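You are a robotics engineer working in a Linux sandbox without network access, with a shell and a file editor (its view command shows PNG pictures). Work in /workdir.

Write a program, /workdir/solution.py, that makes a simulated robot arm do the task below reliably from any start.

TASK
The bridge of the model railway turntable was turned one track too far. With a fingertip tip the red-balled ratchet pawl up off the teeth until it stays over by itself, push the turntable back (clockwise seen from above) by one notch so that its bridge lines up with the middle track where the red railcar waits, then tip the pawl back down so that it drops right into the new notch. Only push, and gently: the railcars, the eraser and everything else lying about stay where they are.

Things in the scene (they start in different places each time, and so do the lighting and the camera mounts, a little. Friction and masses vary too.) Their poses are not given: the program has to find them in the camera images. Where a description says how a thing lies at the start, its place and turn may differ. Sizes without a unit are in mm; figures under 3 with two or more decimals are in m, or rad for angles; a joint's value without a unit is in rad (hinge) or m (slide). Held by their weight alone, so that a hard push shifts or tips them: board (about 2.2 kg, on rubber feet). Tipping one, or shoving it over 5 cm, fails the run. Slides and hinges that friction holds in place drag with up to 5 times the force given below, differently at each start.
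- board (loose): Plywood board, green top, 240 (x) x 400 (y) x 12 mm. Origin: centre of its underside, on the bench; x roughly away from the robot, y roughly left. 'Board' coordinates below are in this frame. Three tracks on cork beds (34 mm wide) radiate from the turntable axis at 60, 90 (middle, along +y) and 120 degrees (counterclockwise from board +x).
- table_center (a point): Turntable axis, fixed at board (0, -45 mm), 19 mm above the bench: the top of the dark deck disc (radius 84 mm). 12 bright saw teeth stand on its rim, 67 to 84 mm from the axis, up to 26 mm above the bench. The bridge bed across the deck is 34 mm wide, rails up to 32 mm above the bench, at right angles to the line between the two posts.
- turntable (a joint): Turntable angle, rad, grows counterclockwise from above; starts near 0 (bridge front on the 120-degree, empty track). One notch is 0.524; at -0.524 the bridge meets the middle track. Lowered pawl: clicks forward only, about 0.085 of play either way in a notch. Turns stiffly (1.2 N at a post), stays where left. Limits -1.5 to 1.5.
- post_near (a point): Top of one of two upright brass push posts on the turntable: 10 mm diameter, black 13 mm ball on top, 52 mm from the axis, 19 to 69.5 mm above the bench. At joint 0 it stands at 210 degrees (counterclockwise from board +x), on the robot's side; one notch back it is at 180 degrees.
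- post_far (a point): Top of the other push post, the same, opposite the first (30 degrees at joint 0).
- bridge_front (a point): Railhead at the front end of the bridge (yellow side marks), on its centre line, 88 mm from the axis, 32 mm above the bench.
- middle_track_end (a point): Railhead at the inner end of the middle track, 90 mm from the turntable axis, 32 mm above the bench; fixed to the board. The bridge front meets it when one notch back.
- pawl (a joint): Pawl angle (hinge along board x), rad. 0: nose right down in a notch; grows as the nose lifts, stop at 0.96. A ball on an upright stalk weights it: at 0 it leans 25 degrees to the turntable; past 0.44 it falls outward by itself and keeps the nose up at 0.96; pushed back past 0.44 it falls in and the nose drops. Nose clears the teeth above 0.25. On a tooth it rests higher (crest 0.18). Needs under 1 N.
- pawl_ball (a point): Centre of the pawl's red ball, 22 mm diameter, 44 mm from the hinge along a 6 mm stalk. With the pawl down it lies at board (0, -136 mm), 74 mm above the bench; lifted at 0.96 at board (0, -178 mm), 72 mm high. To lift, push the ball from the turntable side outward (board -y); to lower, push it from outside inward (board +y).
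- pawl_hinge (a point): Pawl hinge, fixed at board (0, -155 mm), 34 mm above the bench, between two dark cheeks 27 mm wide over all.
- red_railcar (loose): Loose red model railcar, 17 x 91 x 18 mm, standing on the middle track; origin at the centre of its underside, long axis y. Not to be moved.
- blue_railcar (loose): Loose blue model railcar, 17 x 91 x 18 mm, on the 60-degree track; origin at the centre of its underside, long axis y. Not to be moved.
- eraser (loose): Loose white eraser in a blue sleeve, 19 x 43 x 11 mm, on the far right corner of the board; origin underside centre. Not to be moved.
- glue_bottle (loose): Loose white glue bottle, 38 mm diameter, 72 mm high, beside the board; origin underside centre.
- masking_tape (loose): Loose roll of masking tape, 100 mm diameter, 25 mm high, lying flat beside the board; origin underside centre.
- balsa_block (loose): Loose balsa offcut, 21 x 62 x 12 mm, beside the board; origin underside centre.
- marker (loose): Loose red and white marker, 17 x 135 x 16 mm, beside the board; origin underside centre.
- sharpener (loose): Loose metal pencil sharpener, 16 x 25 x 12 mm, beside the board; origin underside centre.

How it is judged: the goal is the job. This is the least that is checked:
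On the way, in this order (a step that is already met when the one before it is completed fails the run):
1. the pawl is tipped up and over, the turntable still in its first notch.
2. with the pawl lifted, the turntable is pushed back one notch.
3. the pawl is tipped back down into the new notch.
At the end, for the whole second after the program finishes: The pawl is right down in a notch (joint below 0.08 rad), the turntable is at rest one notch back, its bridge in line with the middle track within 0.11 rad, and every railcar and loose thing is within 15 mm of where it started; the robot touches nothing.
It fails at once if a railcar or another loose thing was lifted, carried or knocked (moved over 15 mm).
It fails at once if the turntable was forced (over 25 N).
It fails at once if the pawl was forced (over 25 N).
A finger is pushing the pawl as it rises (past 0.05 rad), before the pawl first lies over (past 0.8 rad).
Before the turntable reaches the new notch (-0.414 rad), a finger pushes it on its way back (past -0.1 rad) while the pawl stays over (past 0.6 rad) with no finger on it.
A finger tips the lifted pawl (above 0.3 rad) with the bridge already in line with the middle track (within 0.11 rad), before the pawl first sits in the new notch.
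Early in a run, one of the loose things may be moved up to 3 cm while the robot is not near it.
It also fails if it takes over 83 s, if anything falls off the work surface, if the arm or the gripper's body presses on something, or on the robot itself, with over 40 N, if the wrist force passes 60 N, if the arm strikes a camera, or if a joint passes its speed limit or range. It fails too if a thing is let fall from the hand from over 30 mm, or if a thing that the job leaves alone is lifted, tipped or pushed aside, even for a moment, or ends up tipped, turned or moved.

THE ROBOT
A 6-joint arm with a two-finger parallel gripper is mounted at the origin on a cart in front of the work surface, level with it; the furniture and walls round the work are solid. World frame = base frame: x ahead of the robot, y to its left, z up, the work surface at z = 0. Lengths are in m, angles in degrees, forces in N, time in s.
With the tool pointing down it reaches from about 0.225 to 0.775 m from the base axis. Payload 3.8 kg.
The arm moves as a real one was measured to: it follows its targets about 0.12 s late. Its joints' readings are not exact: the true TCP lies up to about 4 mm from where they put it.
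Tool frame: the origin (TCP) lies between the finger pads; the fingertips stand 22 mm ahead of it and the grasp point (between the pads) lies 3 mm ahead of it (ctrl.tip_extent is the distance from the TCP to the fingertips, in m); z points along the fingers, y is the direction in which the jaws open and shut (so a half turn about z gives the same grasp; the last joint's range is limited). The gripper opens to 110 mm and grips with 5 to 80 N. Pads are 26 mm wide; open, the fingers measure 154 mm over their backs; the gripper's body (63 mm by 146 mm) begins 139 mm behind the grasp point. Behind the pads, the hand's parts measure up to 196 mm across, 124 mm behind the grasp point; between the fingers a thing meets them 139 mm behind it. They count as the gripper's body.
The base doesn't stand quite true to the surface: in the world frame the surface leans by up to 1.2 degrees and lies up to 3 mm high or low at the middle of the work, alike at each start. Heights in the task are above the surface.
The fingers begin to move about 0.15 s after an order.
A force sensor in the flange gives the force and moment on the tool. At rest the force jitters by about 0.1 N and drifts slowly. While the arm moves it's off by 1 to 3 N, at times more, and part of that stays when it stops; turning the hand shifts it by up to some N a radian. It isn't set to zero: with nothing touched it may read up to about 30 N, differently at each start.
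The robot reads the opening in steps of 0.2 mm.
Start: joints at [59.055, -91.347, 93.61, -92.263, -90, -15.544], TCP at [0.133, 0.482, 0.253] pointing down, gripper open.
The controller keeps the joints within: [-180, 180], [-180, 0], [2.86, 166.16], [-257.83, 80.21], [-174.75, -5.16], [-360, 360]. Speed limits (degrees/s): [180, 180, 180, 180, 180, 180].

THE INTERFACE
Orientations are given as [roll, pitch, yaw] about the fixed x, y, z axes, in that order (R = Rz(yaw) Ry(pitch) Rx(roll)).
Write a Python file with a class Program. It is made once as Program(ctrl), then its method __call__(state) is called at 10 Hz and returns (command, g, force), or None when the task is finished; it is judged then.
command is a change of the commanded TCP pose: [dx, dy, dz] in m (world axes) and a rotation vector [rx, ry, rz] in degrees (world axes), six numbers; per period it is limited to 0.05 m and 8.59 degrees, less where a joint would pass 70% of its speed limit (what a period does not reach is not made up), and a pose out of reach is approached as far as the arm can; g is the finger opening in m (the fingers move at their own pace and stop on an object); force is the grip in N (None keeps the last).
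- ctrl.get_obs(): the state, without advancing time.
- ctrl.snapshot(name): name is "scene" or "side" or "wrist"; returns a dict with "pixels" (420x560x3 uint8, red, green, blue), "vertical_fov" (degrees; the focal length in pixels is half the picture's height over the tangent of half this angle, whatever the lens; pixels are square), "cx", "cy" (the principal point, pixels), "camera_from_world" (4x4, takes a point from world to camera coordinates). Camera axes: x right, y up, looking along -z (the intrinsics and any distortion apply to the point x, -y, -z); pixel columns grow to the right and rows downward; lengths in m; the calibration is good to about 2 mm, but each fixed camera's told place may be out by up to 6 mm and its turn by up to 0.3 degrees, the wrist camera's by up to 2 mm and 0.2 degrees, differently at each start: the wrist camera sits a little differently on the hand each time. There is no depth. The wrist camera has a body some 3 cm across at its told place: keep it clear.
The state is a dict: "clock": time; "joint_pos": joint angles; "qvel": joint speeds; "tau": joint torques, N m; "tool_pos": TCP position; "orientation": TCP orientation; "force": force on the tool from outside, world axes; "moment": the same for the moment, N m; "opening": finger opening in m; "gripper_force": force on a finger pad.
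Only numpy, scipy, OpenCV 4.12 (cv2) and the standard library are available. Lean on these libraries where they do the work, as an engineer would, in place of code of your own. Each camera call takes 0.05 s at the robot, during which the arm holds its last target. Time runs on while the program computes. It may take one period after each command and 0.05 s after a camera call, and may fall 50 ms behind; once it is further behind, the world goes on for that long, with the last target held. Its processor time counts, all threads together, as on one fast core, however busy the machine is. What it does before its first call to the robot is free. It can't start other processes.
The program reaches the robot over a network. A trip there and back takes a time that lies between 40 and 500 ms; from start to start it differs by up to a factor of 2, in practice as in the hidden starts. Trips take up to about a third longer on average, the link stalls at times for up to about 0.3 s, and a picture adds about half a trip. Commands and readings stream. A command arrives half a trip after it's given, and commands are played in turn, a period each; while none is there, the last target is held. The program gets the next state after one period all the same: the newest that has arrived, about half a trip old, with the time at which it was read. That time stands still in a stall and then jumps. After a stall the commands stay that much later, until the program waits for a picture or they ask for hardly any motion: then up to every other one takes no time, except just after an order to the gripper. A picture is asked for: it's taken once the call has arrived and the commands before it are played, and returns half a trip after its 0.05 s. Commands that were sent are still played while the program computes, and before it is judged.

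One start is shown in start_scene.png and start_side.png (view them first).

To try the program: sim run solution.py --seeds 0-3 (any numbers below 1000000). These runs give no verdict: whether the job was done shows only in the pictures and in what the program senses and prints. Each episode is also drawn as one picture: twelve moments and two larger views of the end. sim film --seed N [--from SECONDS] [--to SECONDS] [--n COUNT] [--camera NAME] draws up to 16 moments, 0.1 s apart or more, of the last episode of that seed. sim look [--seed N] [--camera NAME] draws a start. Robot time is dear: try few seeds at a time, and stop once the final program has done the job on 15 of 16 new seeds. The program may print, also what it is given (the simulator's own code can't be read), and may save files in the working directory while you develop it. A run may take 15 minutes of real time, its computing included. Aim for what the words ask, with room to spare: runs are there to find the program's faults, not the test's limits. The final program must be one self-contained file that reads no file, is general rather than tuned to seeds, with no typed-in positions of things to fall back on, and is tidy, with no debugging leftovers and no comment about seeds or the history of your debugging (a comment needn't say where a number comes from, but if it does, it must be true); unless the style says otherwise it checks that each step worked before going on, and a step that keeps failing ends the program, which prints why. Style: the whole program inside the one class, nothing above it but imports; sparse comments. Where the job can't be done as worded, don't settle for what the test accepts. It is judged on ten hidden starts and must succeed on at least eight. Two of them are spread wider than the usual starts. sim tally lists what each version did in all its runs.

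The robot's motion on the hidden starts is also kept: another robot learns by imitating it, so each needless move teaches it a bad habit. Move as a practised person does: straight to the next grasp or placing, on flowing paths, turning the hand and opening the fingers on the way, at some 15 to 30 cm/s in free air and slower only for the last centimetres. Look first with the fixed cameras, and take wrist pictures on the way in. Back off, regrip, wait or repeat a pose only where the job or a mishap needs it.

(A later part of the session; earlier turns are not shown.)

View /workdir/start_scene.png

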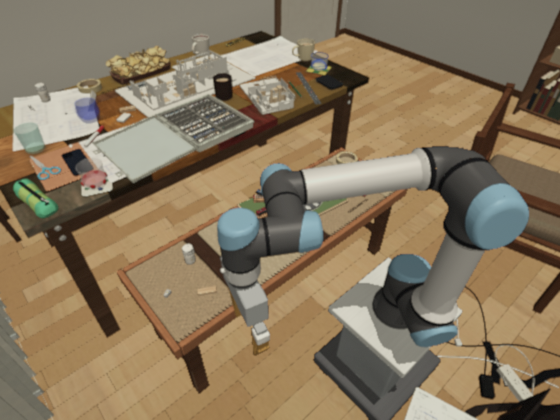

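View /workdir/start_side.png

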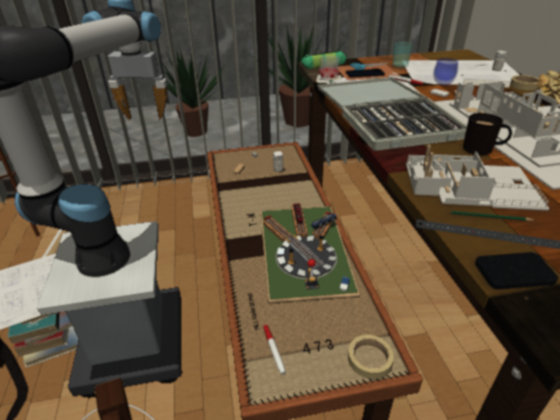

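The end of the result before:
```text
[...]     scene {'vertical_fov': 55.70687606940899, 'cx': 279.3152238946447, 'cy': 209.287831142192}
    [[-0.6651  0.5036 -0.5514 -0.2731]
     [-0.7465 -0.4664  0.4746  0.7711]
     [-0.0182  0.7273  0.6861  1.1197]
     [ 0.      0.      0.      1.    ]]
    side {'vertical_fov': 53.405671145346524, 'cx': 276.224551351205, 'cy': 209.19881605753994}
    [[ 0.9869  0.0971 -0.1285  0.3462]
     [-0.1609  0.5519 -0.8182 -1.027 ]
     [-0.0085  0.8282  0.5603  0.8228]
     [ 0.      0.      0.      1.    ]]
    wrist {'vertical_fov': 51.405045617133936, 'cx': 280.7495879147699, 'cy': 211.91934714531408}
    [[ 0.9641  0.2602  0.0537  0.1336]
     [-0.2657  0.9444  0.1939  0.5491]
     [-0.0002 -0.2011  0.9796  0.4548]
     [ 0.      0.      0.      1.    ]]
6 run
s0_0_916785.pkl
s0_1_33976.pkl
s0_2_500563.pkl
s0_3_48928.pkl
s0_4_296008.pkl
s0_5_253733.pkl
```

```bash
cd /workdir; cat > v.py <<'E'
import pickle,glob,cv2,numpy as np
fs=sorted(glob.glob('data/s0_*'))
ims=[]
for f in fs:
    d=pickle.load(open(f,'rb'))
    ims.append(cv2.resize(d['side']['pixels'][140:400,190:420,::-1],None,fx=2.5,fy=2.5,interpolation=cv2.INTER_CUBIC))
print({k:(v if k!='pixels' else 0) for k,v in d['wrist'].items()})
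cv2.imwrite('pics/a.png',np.vstack([np.hstack(ims[:3]),np.hstack(ims[3:])]))
E
python3 v.py
```

View /workdir/pics/a.png

```text
{'pixels': 0, 'vertical_fov': 51.405045617133936, 'cx': 280.7495879147699, 'cy': 211.91934714531408, 'camera_from_world': array([[ 9.64064028e-01, -2.65669898e-01, -2.33491826e-04,
         1.71651952e-02],
       [ 2.60194840e-01,  9.44372894e-01, -2.01142940e-01,
        -4.61848393e-01],
       [ 5.36581278e-02,  1.93853920e-01,  9.79561873e-01,
        -5.59133617e-01],
       [ 0.00000000e+00,  0.00000000e+00,  0.00000000e+00,
         1.00000000e+00]])}
```

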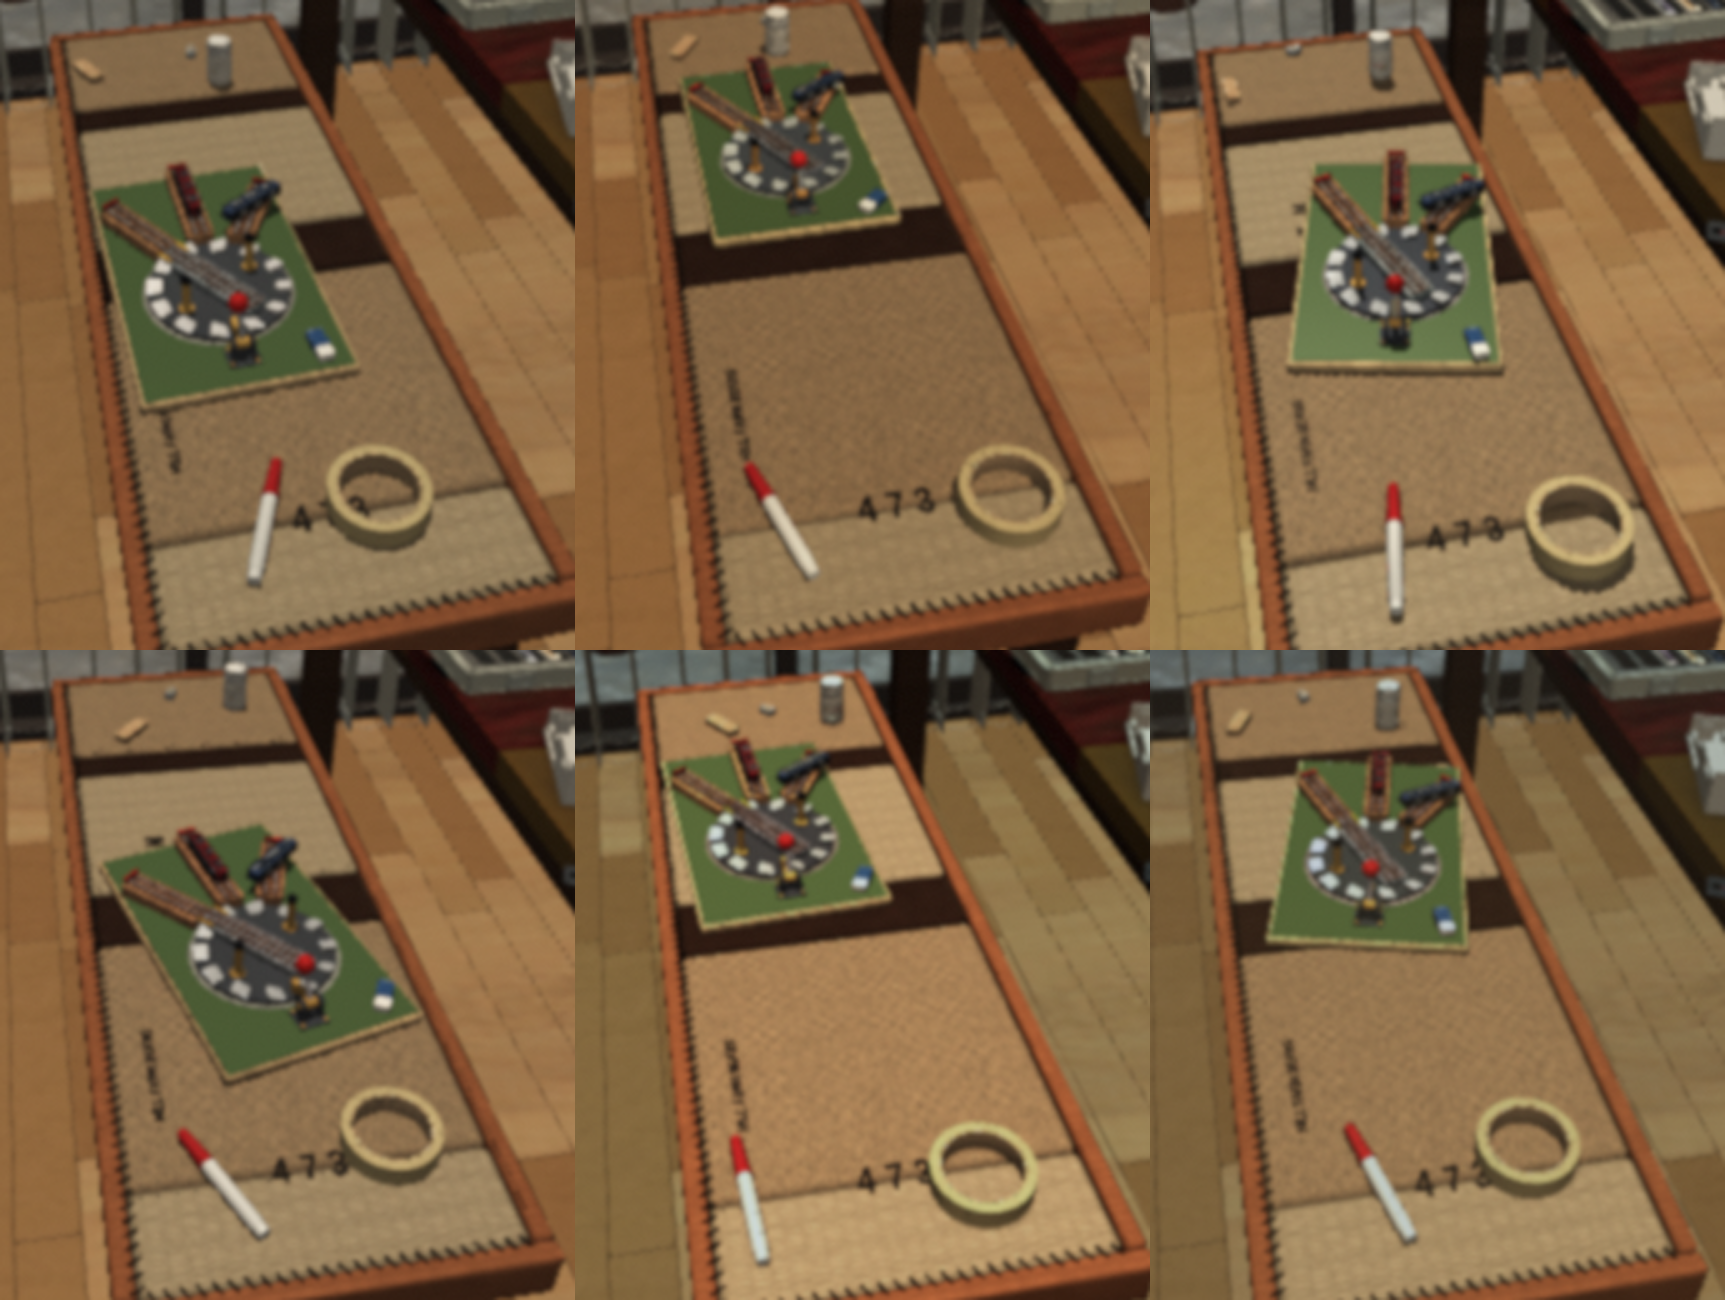

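```bash
cd /workdir; cat > side.py <<'E'
import pickle,glob,cv2,numpy as np
def K(s):
    f=210/np.tan(np.radians(s['vertical_fov'])/2); return f,s['cx'],s['cy']
def proj(s,P):
    f,cx,cy=K(s);T=s['camera_from_world'];q=np.asarray(P)@T[:3,:3].T+T[:3,3]
    return np.stack([cx+f*q[...,0]/-q[...,2],cy-f*q[...,1]/-q[...,2]],-1)
def back(s,uv,z):
    f,cx,cy=K(s);T=np.linalg.inv(s['camera_from_world']);uv=np.asarray(uv,float)
    d=np.stack([(uv[...,0]-cx)/f,-(uv[...,1]-cy)/f,-np.ones(uv.shape[:-1])],-1)@T[:3,:3].T
    return T[:3,3]+d*((z-T[2,3])/d[...,2])[...,None]
def board(s):
    hsv=cv2.cvtColor(s['pixels'],cv2.COLOR_RGB2HSV)
    m=cv2.inRange(hsv,(36,60,35),(75,255,255))
    v,u=np.nonzero(m);P=back(s,np.c_[u,v],.012)
    ok=(np.hypot(P[:,0],P[:,1])<.95)&(P[:,0]>.15)&(np.abs(P[:,1])<.7)
    m[v[~ok],u[~ok]]=0
    n,l,st,_=cv2.connectedComponentsWithStats(cv2.morphologyEx(m,cv2.MORPH_CLOSE,np.ones((9,9),np.uint8)))
    k=1+st[1:,4].argmax();v,u=np.nonzero((l==k)&(m>0))
    P=back(s,np.c_[u,v],.012)[:,:2]
    (x,y),(w,h),a=cv2.minAreaRect(P.astype(np.float32))
    if w>h: a+=90;w,h=h,w
    a=(a+90)%180-90
    return x,y,a,w,h
if __name__=='__main__':
  for f in sorted(glob.glob('data/s0_*')):
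    s=pickle.load(open(f,'rb'))['side'];print(np.round(board(s),3))
    hsv=cv2.cvtColor(s['pixels'],cv2.COLOR_RGB2HSV)
    x,y,a,w,h=board(s);c,sn=np.cos(np.radians(a)),np.sin(np.radians(a))
    u,v=proj(s,[x-c*.07+sn*.17,y-sn*.07-c*.17,.012]).astype(int);print(hsv[v,u])
E
python3 side.py
cat > probe1.py <<'E'
import numpy as np, pickle, os, sys
from scipy.spatial.transform import Rotation as Rot
import cv2
E
sed -n '2,/return x,y,a,w,h/p' side.py >> probe1.py
cat >> probe1.py <<'E'
class Program:
    def __init__(s, ctrl): s.c=ctrl; s.gen=s.run(); s.g=.11; s.log=[]
    def __call__(s, st):
        s.st=st; s.log.append(st)
        return next(s.gen,None)
    def go(s,p,yaw,T):
        n=int(T*10);p0=s.p.copy();y0=s.yaw
        for i in range(1,n+1):
            t=i/n;k=t*t*(3-2*t);q=p0+(np.array(p)-p0)*k;y=y0+(yaw-y0)*k
            yield np.r_[q-s.p,0,0,y-s.yaw],s.g,10
            s.p=q;s.yaw=y
    def wait(s,n):
        for i in range(n): yield np.zeros(6),s.g,10
    def run(s):
        s.p=np.array(s.st['tool_pos']);s.yaw=s.st['orientation'][2]
        D={'side':s.c.snapshot('side')};x,y,a,w,h=board(D['side']);print(x,y,a,w,h)
        R=Rot.from_euler('z',a,degrees=True)
        B=lambda *p:R.apply(p)+[x,y,0]
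        def snap(k,n='wrist'): D[k]=s.c.snapshot(n);D[k]['st']=s.c.get_obs()
        yield from s.go(B(0,-.11,.2),a-90,2.5)
        snap('moving');yield from s.wait(5);snap('open')
        s.g=.05;yield from s.wait(10);snap('half')
        s.g=0;yield from s.wait(10);snap('closed');snap('side2','side');snap('scene2','scene')
        yield from s.go(B(0,-.10,.125),a-90,1);yield from s.wait(3);snap('low');snap('side3','side')
        yield from s.go(B(-.04,-.09,.125),a-90,.7);yield from s.wait(3);snap('low2')
        yield from s.go(B(0,-.1,.15),a,1.5);yield from s.wait(3);snap('turned');snap('side4','side')
        D['log']=s.log
        pickle.dump(D,open('/workdir/data/p1_%d.pkl'%int(1000*y+500),'wb'))
E
sim run probe1.py --seeds 0-1; ls data pics
```

```text
[ 0.492 -0.105  2.027  0.226  0.302]
[ 17 113 102]
[0.53  0.13  0.977 0.224 0.288]
[ 15 129  65]
[  0.554  -0.044 -12.07    0.226   0.303]
[ 18 115 104]
[ 0.556 -0.142 14.146  0.227  0.297]
[ 16 116 125]
[0.5   0.121 3.528 0.227 0.299]
[ 15 132  83]
[  0.548   0.055 -12.926   0.226   0.305]
[ 20 118 119]
seed 0: ran (13.33 s)
  peaks (forces smoothed over 0.04 s; joint_speed as a share of its limit): {'wrist_N': 1.48, 'joint_speed': 0.5}
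  printed:
    0.49213486909866333 -0.10532271862030029 2.0612094402313232 0.22648562490940094 0.3016026020050049
seed 1: ran (13.02 s)
  peaks (forces smoothed over 0.04 s; joint_speed as a share of its limit): {'wrist_N': 0.88, 'joint_speed': 0.47}
  printed:
    0.5291998386383057 0.13012339174747467 1.2521504163742065 0.22378475964069366 0.2882840037345886
seed 0 drawn, picture: /workdir/pics/film_8_0.png
seed 1 drawn, picture: /workdir/pics/film_8_1.png
2 run
data:
p1_394.pkl
p1_630.pkl
s0_0_916785.pkl
s0_1_33976.pkl
s0_2_500563.pkl
s0_3_48928.pkl
s0_4_296008.pkl
s0_5_253733.pkl

pics:
a.png
film_8_0.png
film_8_1.png
look_1.png
look_2.png
look_3.png
look_4.png
look_5.png
```

```bash
cd /workdir; cat > v.py <<'E'
import pickle,glob,cv2,numpy as np
D=pickle.load(open('data/p1_394.pkl','rb'))
ims=[D[k]['pixels'][:,:,::-1] for k in 'moving open half closed low low2 turned side2 scene2'.split()]
cv2.imwrite('pics/a.png',np.vstack([np.hstack(ims[i:i+3]) for i in (0,3,6)]))
E
python3 v.py
```

View /workdir/pics/a.png

View /workdir/pics/film_8_0.png

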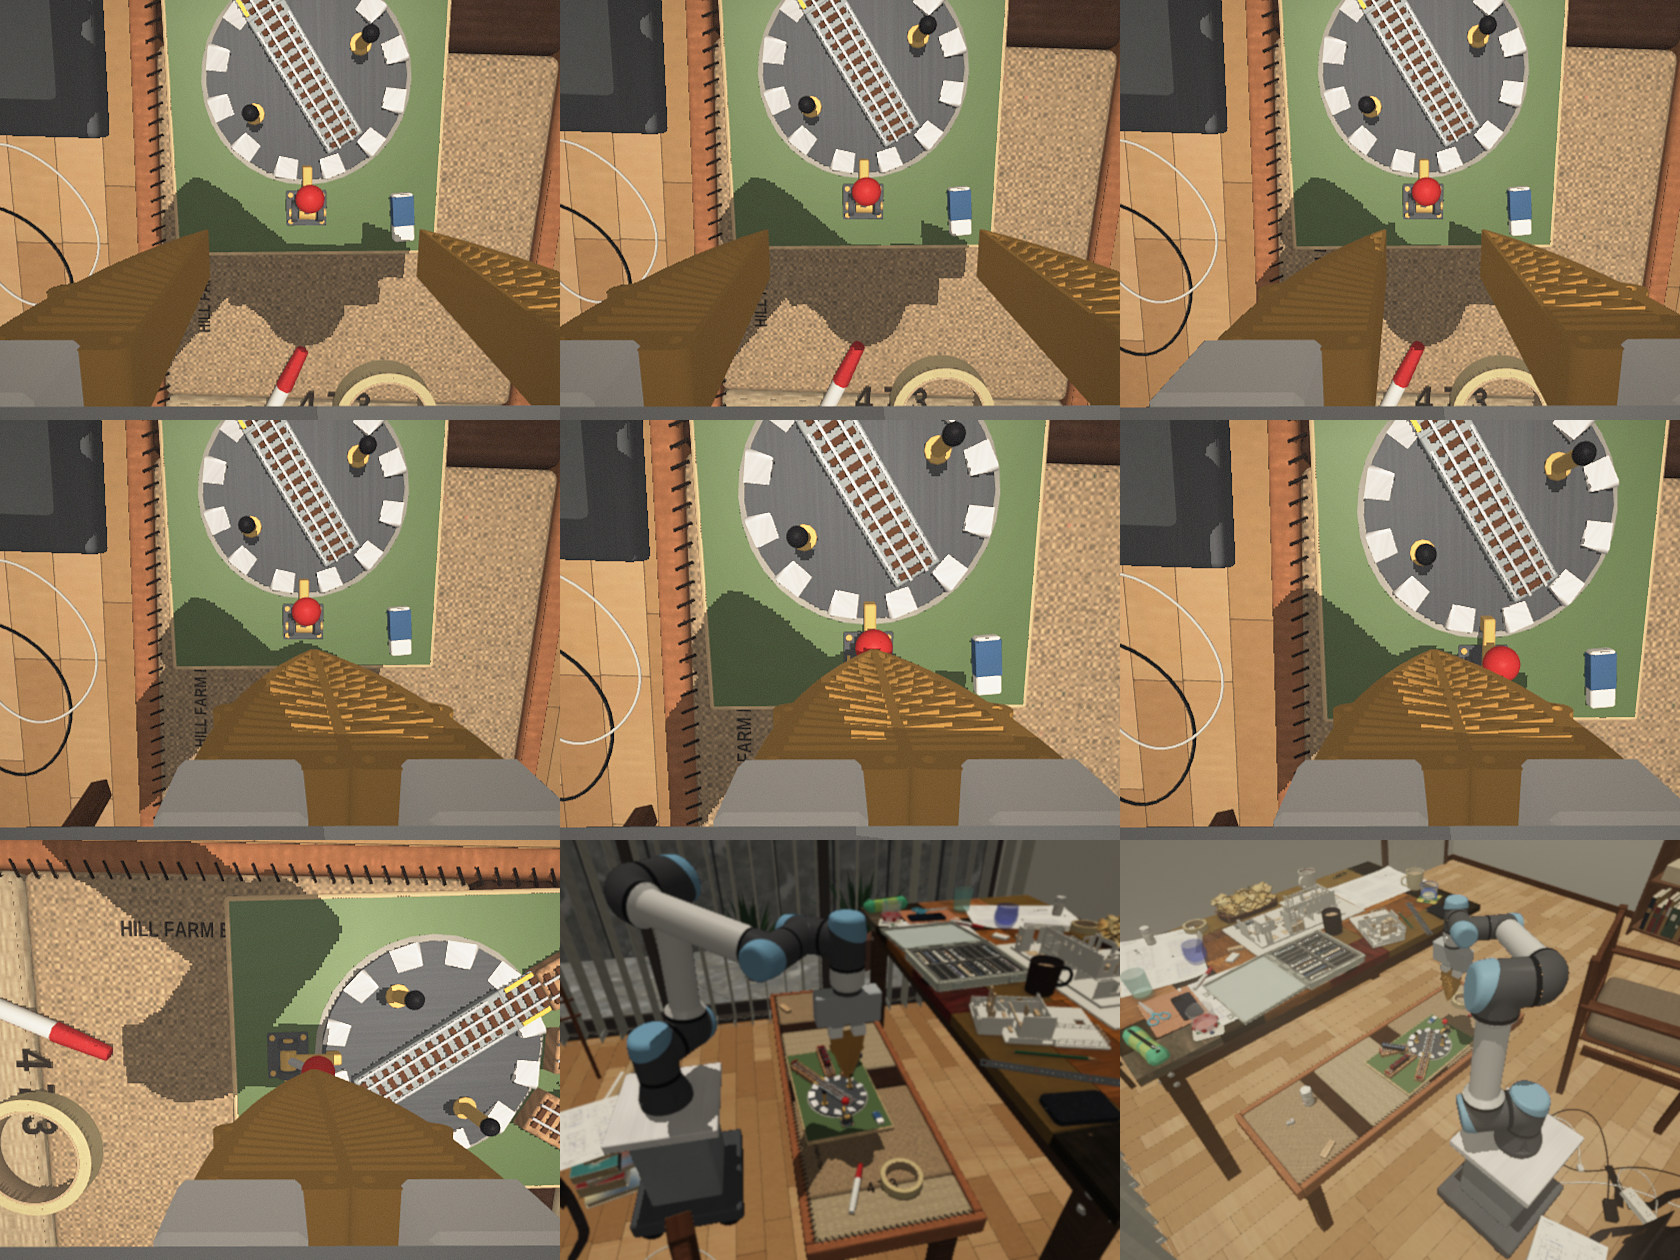

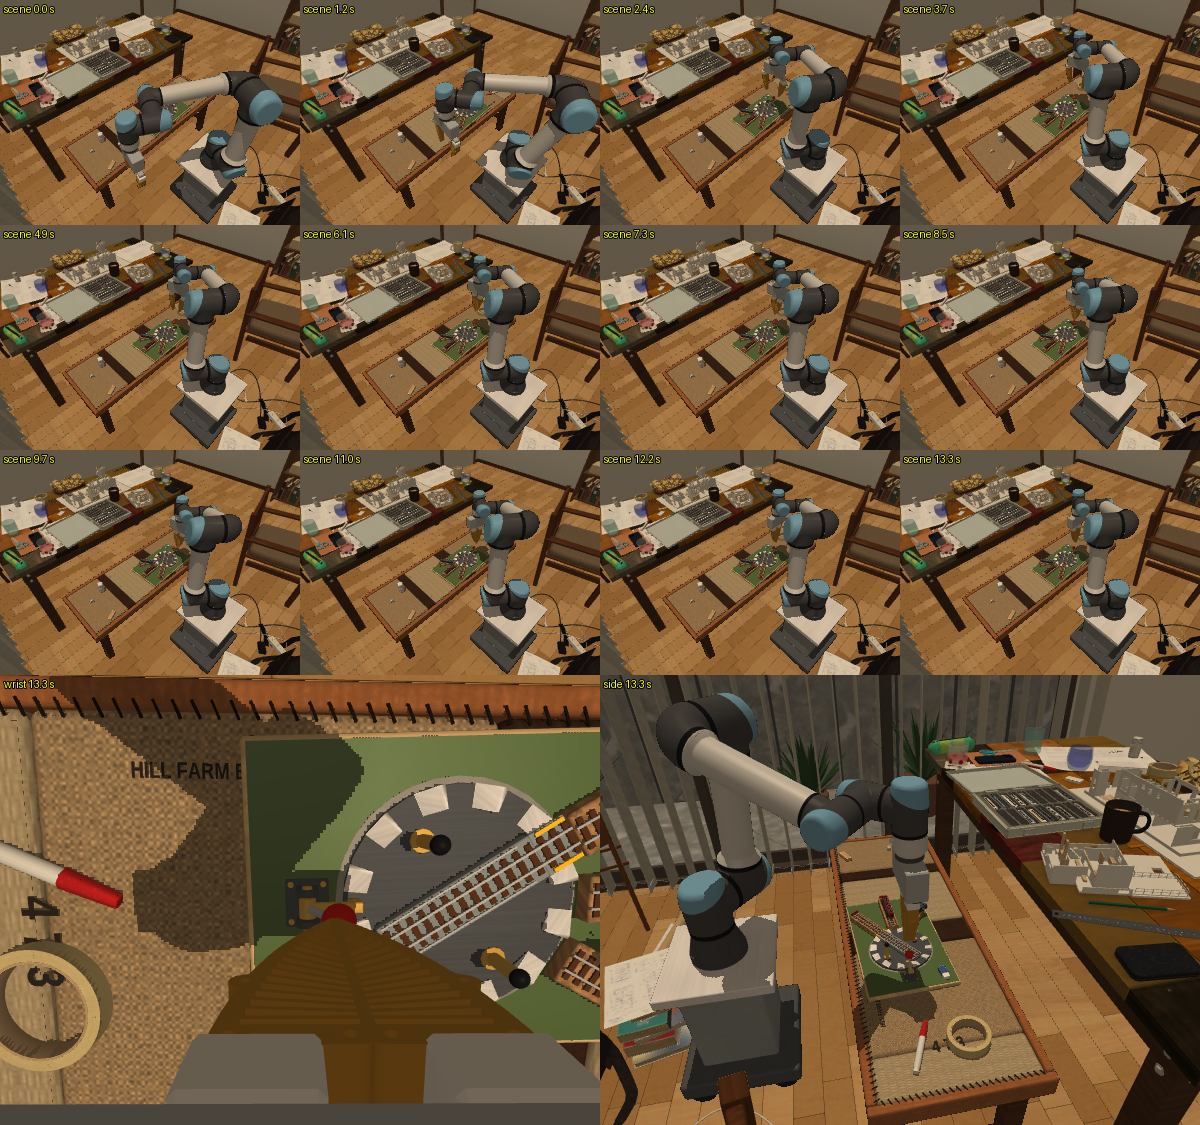

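```bash
cd /workdir; cat > v.py <<'E'
from side import *
D=pickle.load(open('data/p1_394.pkl','rb'))
def rect(s,c,z,half=.28,n=700):
    g=np.linspace(-half,half,n);X,Y=np.meshgrid(g,-g);uv=proj(s,np.dstack([X+c[0],Y+c[1],X*0+z])).astype(np.float32)
    return cv2.remap(s['pixels'],uv[...,0],uv[...,1],cv2.INTER_LINEAR)[:,:,::-1]
c=(.492,-.105)
a=[rect(D['side'],c,.012),rect(D['closed'],c,.012),rect(D['scene2'],c,.012)]
b=[cv2.resize(D[k]['pixels'][200:410,x:x+210,::-1],(700,700),interpolation=cv2.INTER_CUBIC) for k,x in (('open',60),('half',170),('closed',210))]
cv2.imwrite('pics/a.png',np.vstack([np.hstack(a),np.hstack(b)]))
for k in 'moving open half closed low low2 turned'.split():
    s=D[k];print(k,s['st']['clock'],s['st']['tool_pos'].round(4),s['st']['opening'],np.linalg.inv(s['camera_from_world'])[:3,3].round(4))
E
python3 v.py
```

View /workdir/pics/a.png

```text
moving 2.9417 [ 0.4954 -0.2141  0.2   ] 0.11001000000000001 [ 0.474  -0.1453  0.4021]
open 3.6833 [ 0.4961 -0.2152  0.2   ] 0.11001000000000001 [ 0.4768 -0.151   0.4017]
half 4.9333 [ 0.4961 -0.2152  0.2   ] 0.04997 [ 0.4768 -0.151   0.4017]
closed 6.1833 [ 0.4961 -0.2152  0.2   ] 0.00057 [ 0.4768 -0.151   0.4017]
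low 8.2 [ 0.4957 -0.2052  0.125 ] 0.00057 [ 0.4764 -0.141   0.3267]
low2 9.6917 [ 0.4554 -0.1967  0.125 ] 0.00057 [ 0.4361 -0.1325  0.3267]
turned 11.7417 [ 0.4957 -0.2052  0.15  ] 0.00057 [ 0.4312 -0.2236  0.3517]
```

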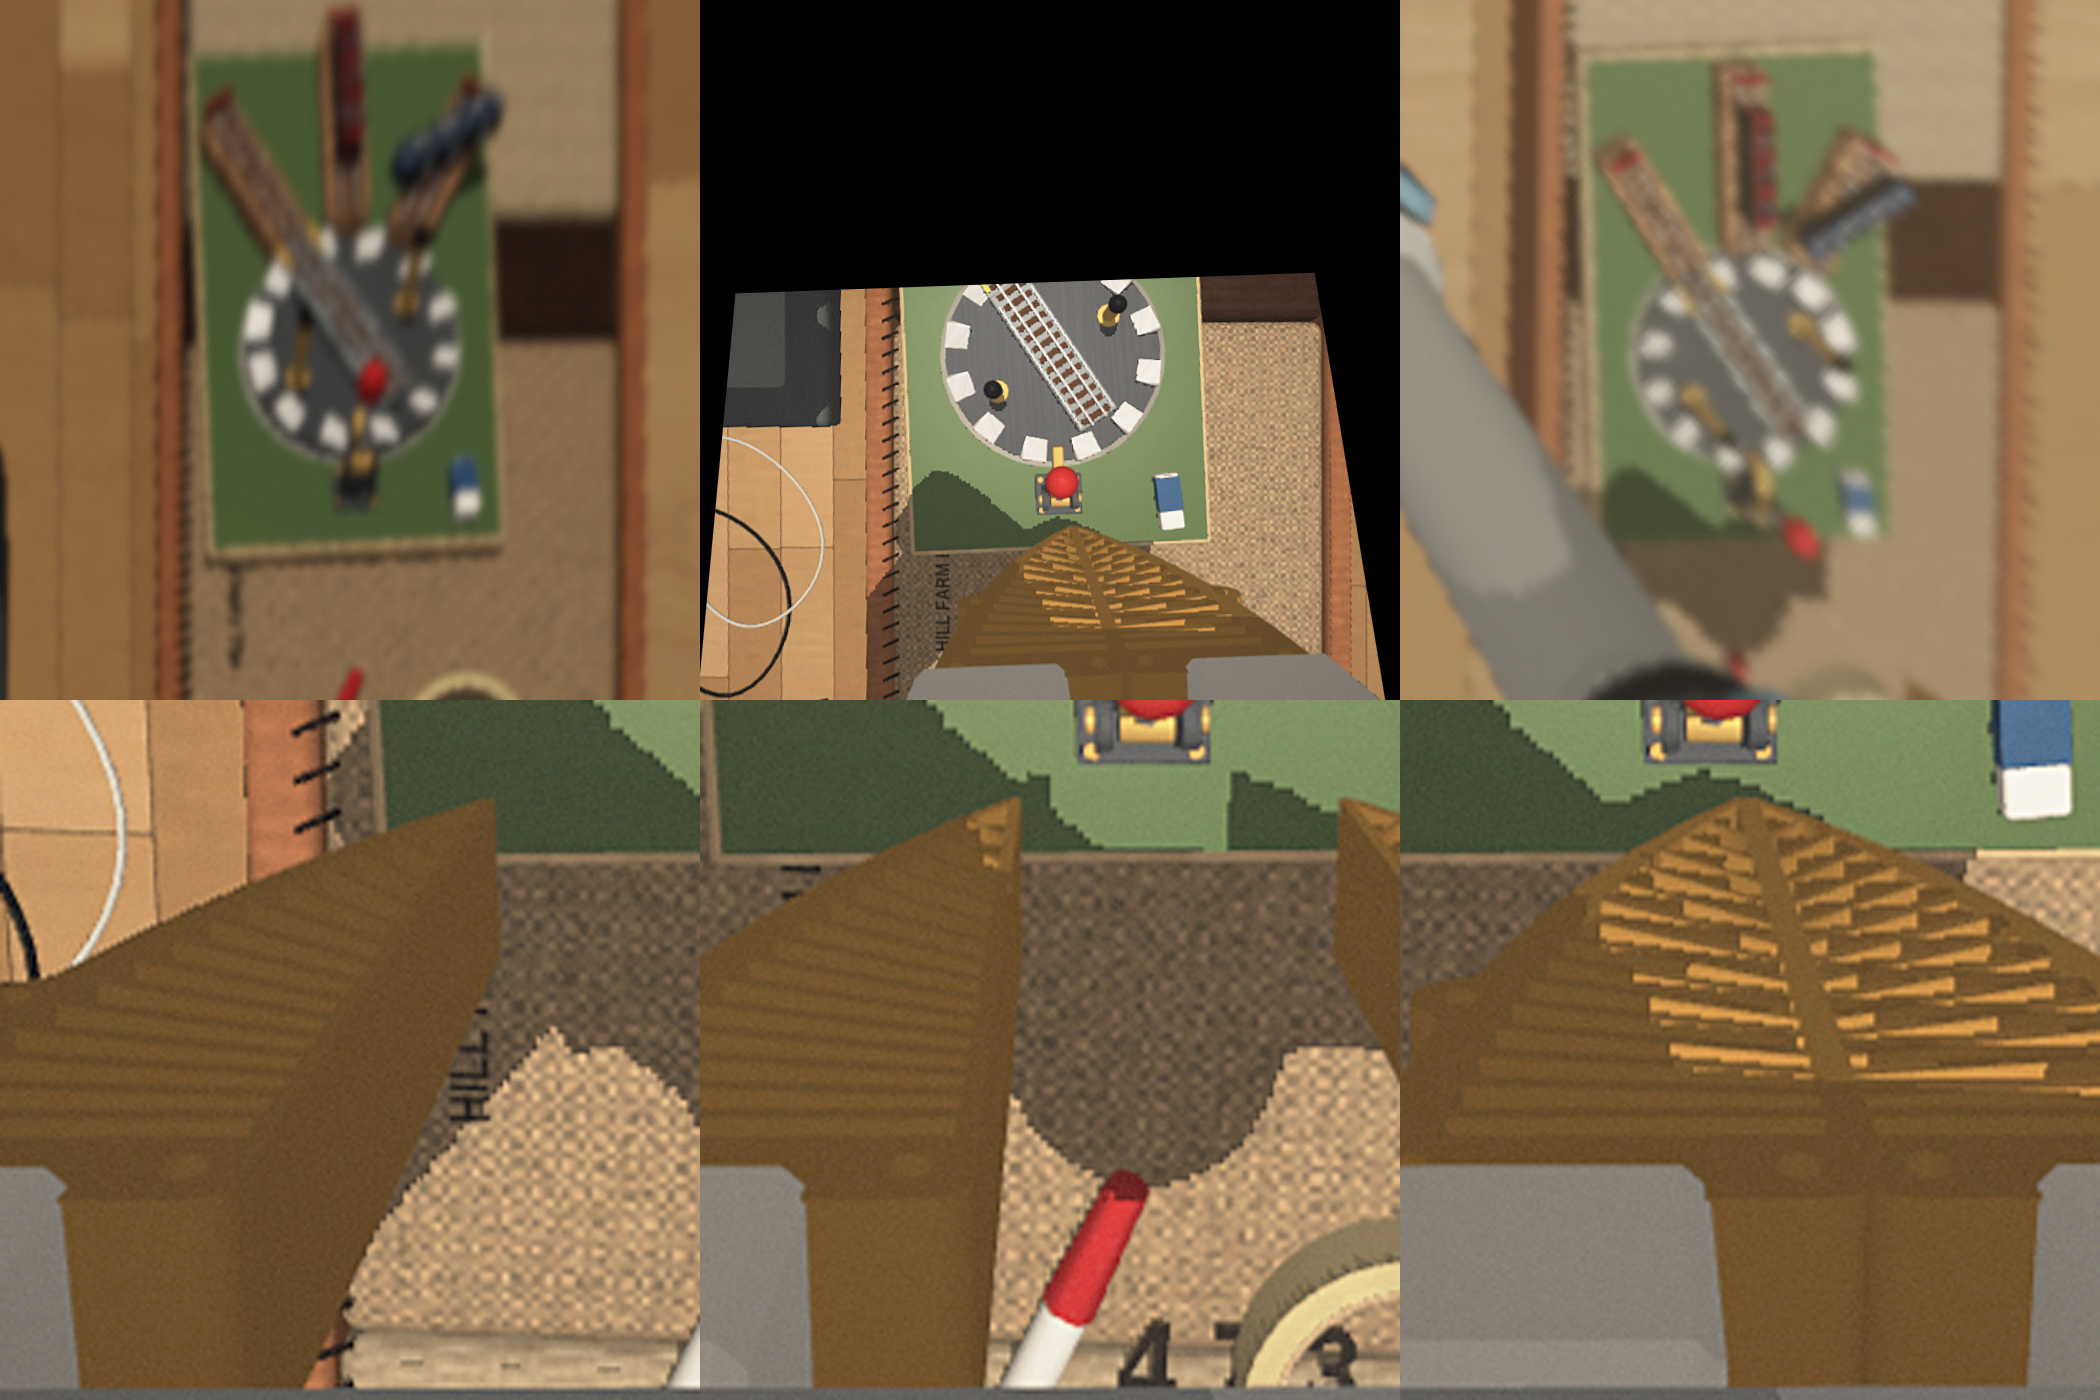

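```bash
cd /workdir; cat > v.py <<'E'
from side import *
from scipy.spatial.transform import Rotation as Rot
np.set_printoptions(precision=4,suppress=True,linewidth=150)
for f in ('data/p1_394.pkl','data/p1_630.pkl'):
    D=pickle.load(open(f,'rb'));s=D['closed'];st=s['st']
    R=Rot.from_euler('xyz',st['orientation'],degrees=True).as_matrix();Tw=np.eye(4);Tw[:3,:3]=R;Tw[:3,3]=st['tool_pos']
    t=dict(s);t['camera_from_world']=s['camera_from_world']@Tw
    print(np.linalg.inv(t['camera_from_world']))
    print(proj(t,[[-.013,0,.022],[-.01,0,.022],[0,0,.022],[.013,0,.022]]))
    for k in('closed','low','turned'):
        hsv=cv2.cvtColor(D[k]['pixels'],cv2.COLOR_RGB2HSV)
        m=cv2.inRange(hsv,(12,160,30),(25,255,255))>0
        print(k,hsv[250,300],hsv[240,315])
        for v in list(range(226,236))+[240,250,260,270,280]:
            u=np.nonzero(m[v,220:440])[0]+220
            if len(u) and k=='closed':print(v,u.min(),u.max(),back(t,[[u.min(),v],[u.max(),v]],0)[:,:2].ravel()*0 if 0 else '')
    L=D['log'];print(np.array([[l['clock'],*l['tool_pos'],l['opening'],*l['force']] for l in L[20:62]])) if '394' in f else 0
ims=[cv2.resize(pickle.load(open(f,'rb'))['wrist']['pixels'][215:295,170:230,::-1],None,fx=5,fy=5,interpolation=0) for f in sorted(glob.glob('data/s0*'))]
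D=pickle.load(open('data/p1_630.pkl','rb'))
b=[cv2.resize(D[k]['pixels'][:,:,::-1],(600,450)) for k in('closed','low','turned')]
cv2.imwrite('pics/a.png',np.vstack([np.hstack(ims),np.hstack(b)]))
for f in sorted(glob.glob('data/s0_*')):
    s=pickle.load(open(f,'rb'))['side'];hsv=cv2.cvtColor(s['pixels'],cv2.COLOR_RGB2HSV)
    x,y,a,w,h=board(s);c,sn=np.cos(np.radians(a)),np.sin(np.radians(a))
    u,v=proj(s,[x-c*.07+sn*.12,y-sn*.07-c*.12,.012]).astype(int);print(hsv[v,u],hsv[v,40+u+60])
E
python3 v.py
```

View /workdir/pics/a.png

```text
[[ 0.0001 -0.9796 -0.2012 -0.0649]
 [-1.     -0.     -0.0002  0.017 ]
 [ 0.0002  0.2012 -0.9796 -0.2017]
 [ 0.      0.      0.      1.    ]]
[[313.1507 222.9557]
 [313.0662 228.4973]
 [312.7875 246.7611]
 [312.4324 270.0362]]
closed [ 17 162 173] [ 16 157 125]
230 310 317 
231 308 320 
232 306 323 
233 304 323 
234 301 326 
235 300 330 
240 290 344 
250 273 367 
260 266 388 
270 252 407 
280 237 423 
low [ 16 161 182] [ 17 156 131]
turned [ 17 149 123] [ 17 170 111]
[[  2.175    0.4145  -0.0562   0.2125   0.11     2.3473  10.1805 -16.9959]
 [  2.2833   0.4335  -0.0932   0.2097   0.11     4.6678  11.3967 -16.5953]
 [  2.3833   0.4493  -0.1242   0.2073   0.11     2.9354   9.4095 -17.8616]
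 [  2.4833   0.4633  -0.1514   0.2051   0.11     3.064    9.287  -17.7047]
 [  2.5833   0.475   -0.1743   0.2033   0.11     3.539    9.8478 -16.949 ]
 [  2.6667   0.483   -0.1897   0.202    0.11     3.2762  10.1559 -17.3094]
 [  3.0333   0.496   -0.215    0.2      0.11     3.3883  10.3982 -17.3086]
 [  3.1417   0.4961  -0.2152   0.2      0.11     3.554   10.6505 -17.2529]
 [  3.2333   0.4961  -0.2153   0.2      0.11     3.3571  10.5408 -17.6344]
 [  3.3417   0.4961  -0.2152   0.2      0.11     3.4062  10.6228 -17.2152]
 [  3.4333   0.4961  -0.2152   0.2      0.11     3.44    10.6559 -17.2739]
 [  3.7833   0.4961  -0.2152   0.2      0.11     3.3346  10.3704 -17.3394]
 [  3.8667   0.4961  -0.2152   0.2      0.11     3.3481  10.5803 -17.3525]
 [  3.9833   0.4961  -0.2152   0.2      0.1085   3.4899  10.6129 -17.2156]
 [  4.0833   0.4961  -0.2152   0.2      0.0777   3.269   10.6225 -17.2752]
 [  4.175    0.4961  -0.2152   0.2      0.0543   3.3016  10.7768 -17.1754]
 [  4.2833   0.4961  -0.2152   0.2      0.0505   3.4325  10.6623 -17.4564]
 [  4.3833   0.4961  -0.2152   0.2      0.05     3.5041  10.5121 -17.208 ]
 [  4.4833   0.4961  -0.2152   0.2      0.05     3.3166  10.782  -17.1564]
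 [  4.5833   0.4961  -0.2152   0.2      0.05     3.5164  10.7938 -17.2395]
 [  4.675    0.4961  -0.2152   0.2      0.05     3.3358  10.8459 -17.4322]
 [  5.0333   0.4961  -0.2153   0.2      0.05     3.3424  10.66   -17.2208]
 [  5.125    0.4961  -0.2152   0.2      0.05     3.0499  10.6755 -17.23  ]
 [  5.2333   0.4961  -0.2152   0.2      0.0469   3.3926  10.606  -17.0282]
 [  5.3333   0.4961  -0.2152   0.2      0.0148   3.2915  10.5679 -17.0141]
 [  5.425    0.4961  -0.2152   0.2      0.0021   3.3384  10.5747 -17.2013]
 [  5.5333   0.4961  -0.2152   0.2      0.0006   3.3668  10.5835 -17.4675]
 [  5.6167   0.4961  -0.2153   0.2      0.0006   3.2713  10.7215 -16.9294]
 [  5.725    0.4961  -0.2152   0.2      0.0006   3.3226  10.6555 -17.067 ]
 [  5.8333   0.4961  -0.2152   0.2      0.0006   3.3283  10.7225 -17.2846]
 [  5.9167   0.4961  -0.2152   0.2      0.0006   3.5475  10.7761 -17.2225]
 [  6.75     0.4961  -0.2152   0.2      0.0006   3.5387  10.8737 -16.9012]
 [  6.85     0.4961  -0.2152   0.2      0.0006   3.6337  10.6502 -16.7427]
 [  6.9417   0.4962  -0.2151   0.199    0.0006   3.0399  10.606  -16.3072]
 [  7.05     0.4961  -0.2146   0.1948   0.0006   2.9156   9.746  -15.9138]
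 [  7.1417   0.4961  -0.2138   0.1886   0.0006   2.8312  10.7385 -15.4644]
 [  7.25     0.4961  -0.2125   0.1788   0.0006   2.8545  10.1989 -17.5844]
 [  7.35     0.496   -0.2111   0.1683   0.0006   3.6523  10.2889 -16.0347]
 [  7.45     0.496   -0.2096   0.1573   0.0006   3.0654  10.6265 -17.1137]
 [  7.55     0.4959  -0.2082   0.1467   0.0006   3.437   10.8343 -17.0714]
 [  7.65     0.4958  -0.2069   0.1375   0.0006   2.756    9.9639 -17.2497]
 [  7.7417   0.4957  -0.206    0.131    0.0006   2.9519  10.8935 -17.2845]]
[[ 0.0001 -0.9796 -0.2011 -0.0649]
 [-1.     -0.0001 -0.0003  0.017 ]
 [ 0.0003  0.2011 -0.9796 -0.2017]
 [ 0.      0.      0.      1.    ]]
[[313.1738 223.0017]
 [313.0894 228.5438]
 [312.8114 246.8093]
 [312.4571 270.0865]]
closed [ 16 164 146] [ 16 155 135]
232 302 304 
233 306 317 
234 304 325 
235 295 316 
240 284 307 
250 278 336 
260 253 359 
270 240 379 
280 231 418 
low [ 15 157 149] [ 17 148 138]
turned [ 16 169 149] [ 16 155 138]
[ 44 107  88] [ 16 115 131]
[ 41 115  84] [ 15 145 157]
[ 41  91 126] [ 15 134 162]
[ 42 109  91] [ 16 127 162]
[ 40 117 105] [ 18 127 137]
[ 40 113  99] [ 19 114 139]
```

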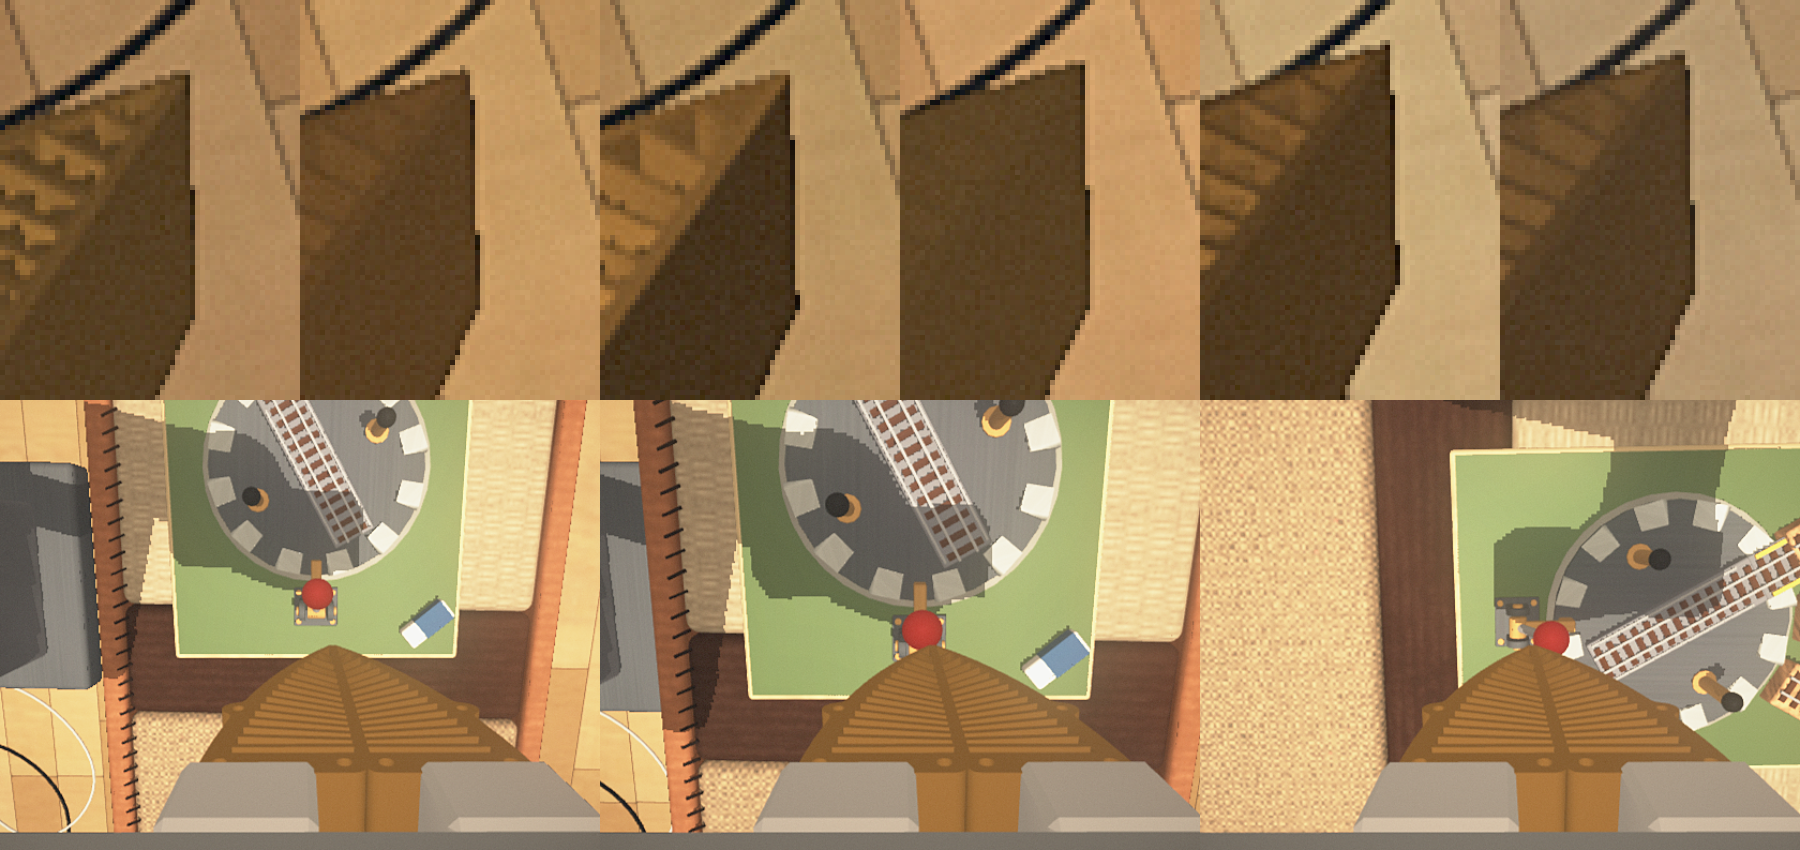

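```bash
cd /workdir; cat > v.py <<'E'
from side import *
from scipy.spatial.transform import Rotation as Rot
np.set_printoptions(precision=4,suppress=True,linewidth=150)
def tool(s):
    st=s['st'];R=Rot.from_euler('xyz',st['orientation'],degrees=True).as_matrix();Tw=np.eye(4);Tw[:3,:3]=R;Tw[:3,3]=st['tool_pos']
    return np.linalg.inv(s['camera_from_world']@Tw)
D=pickle.load(open('data/p1_394.pkl','rb'))
ims=[]
for k,x in (('open',130),('half',190),('closed',235),('open',380),('half',320),('closed',275)):
    im=cv2.resize(D[k]['pixels'][220:290,x:x+100,::-1],None,fx=6,fy=6,interpolation=0).copy();ims.append(im)
    im[::60]=255;im[:,::60]=255
cv2.imwrite('pics/a.png',np.vstack([np.hstack(ims[:3]),np.hstack(ims[3:])]))
E
python3 v.py
```

View /workdir/pics/a.png

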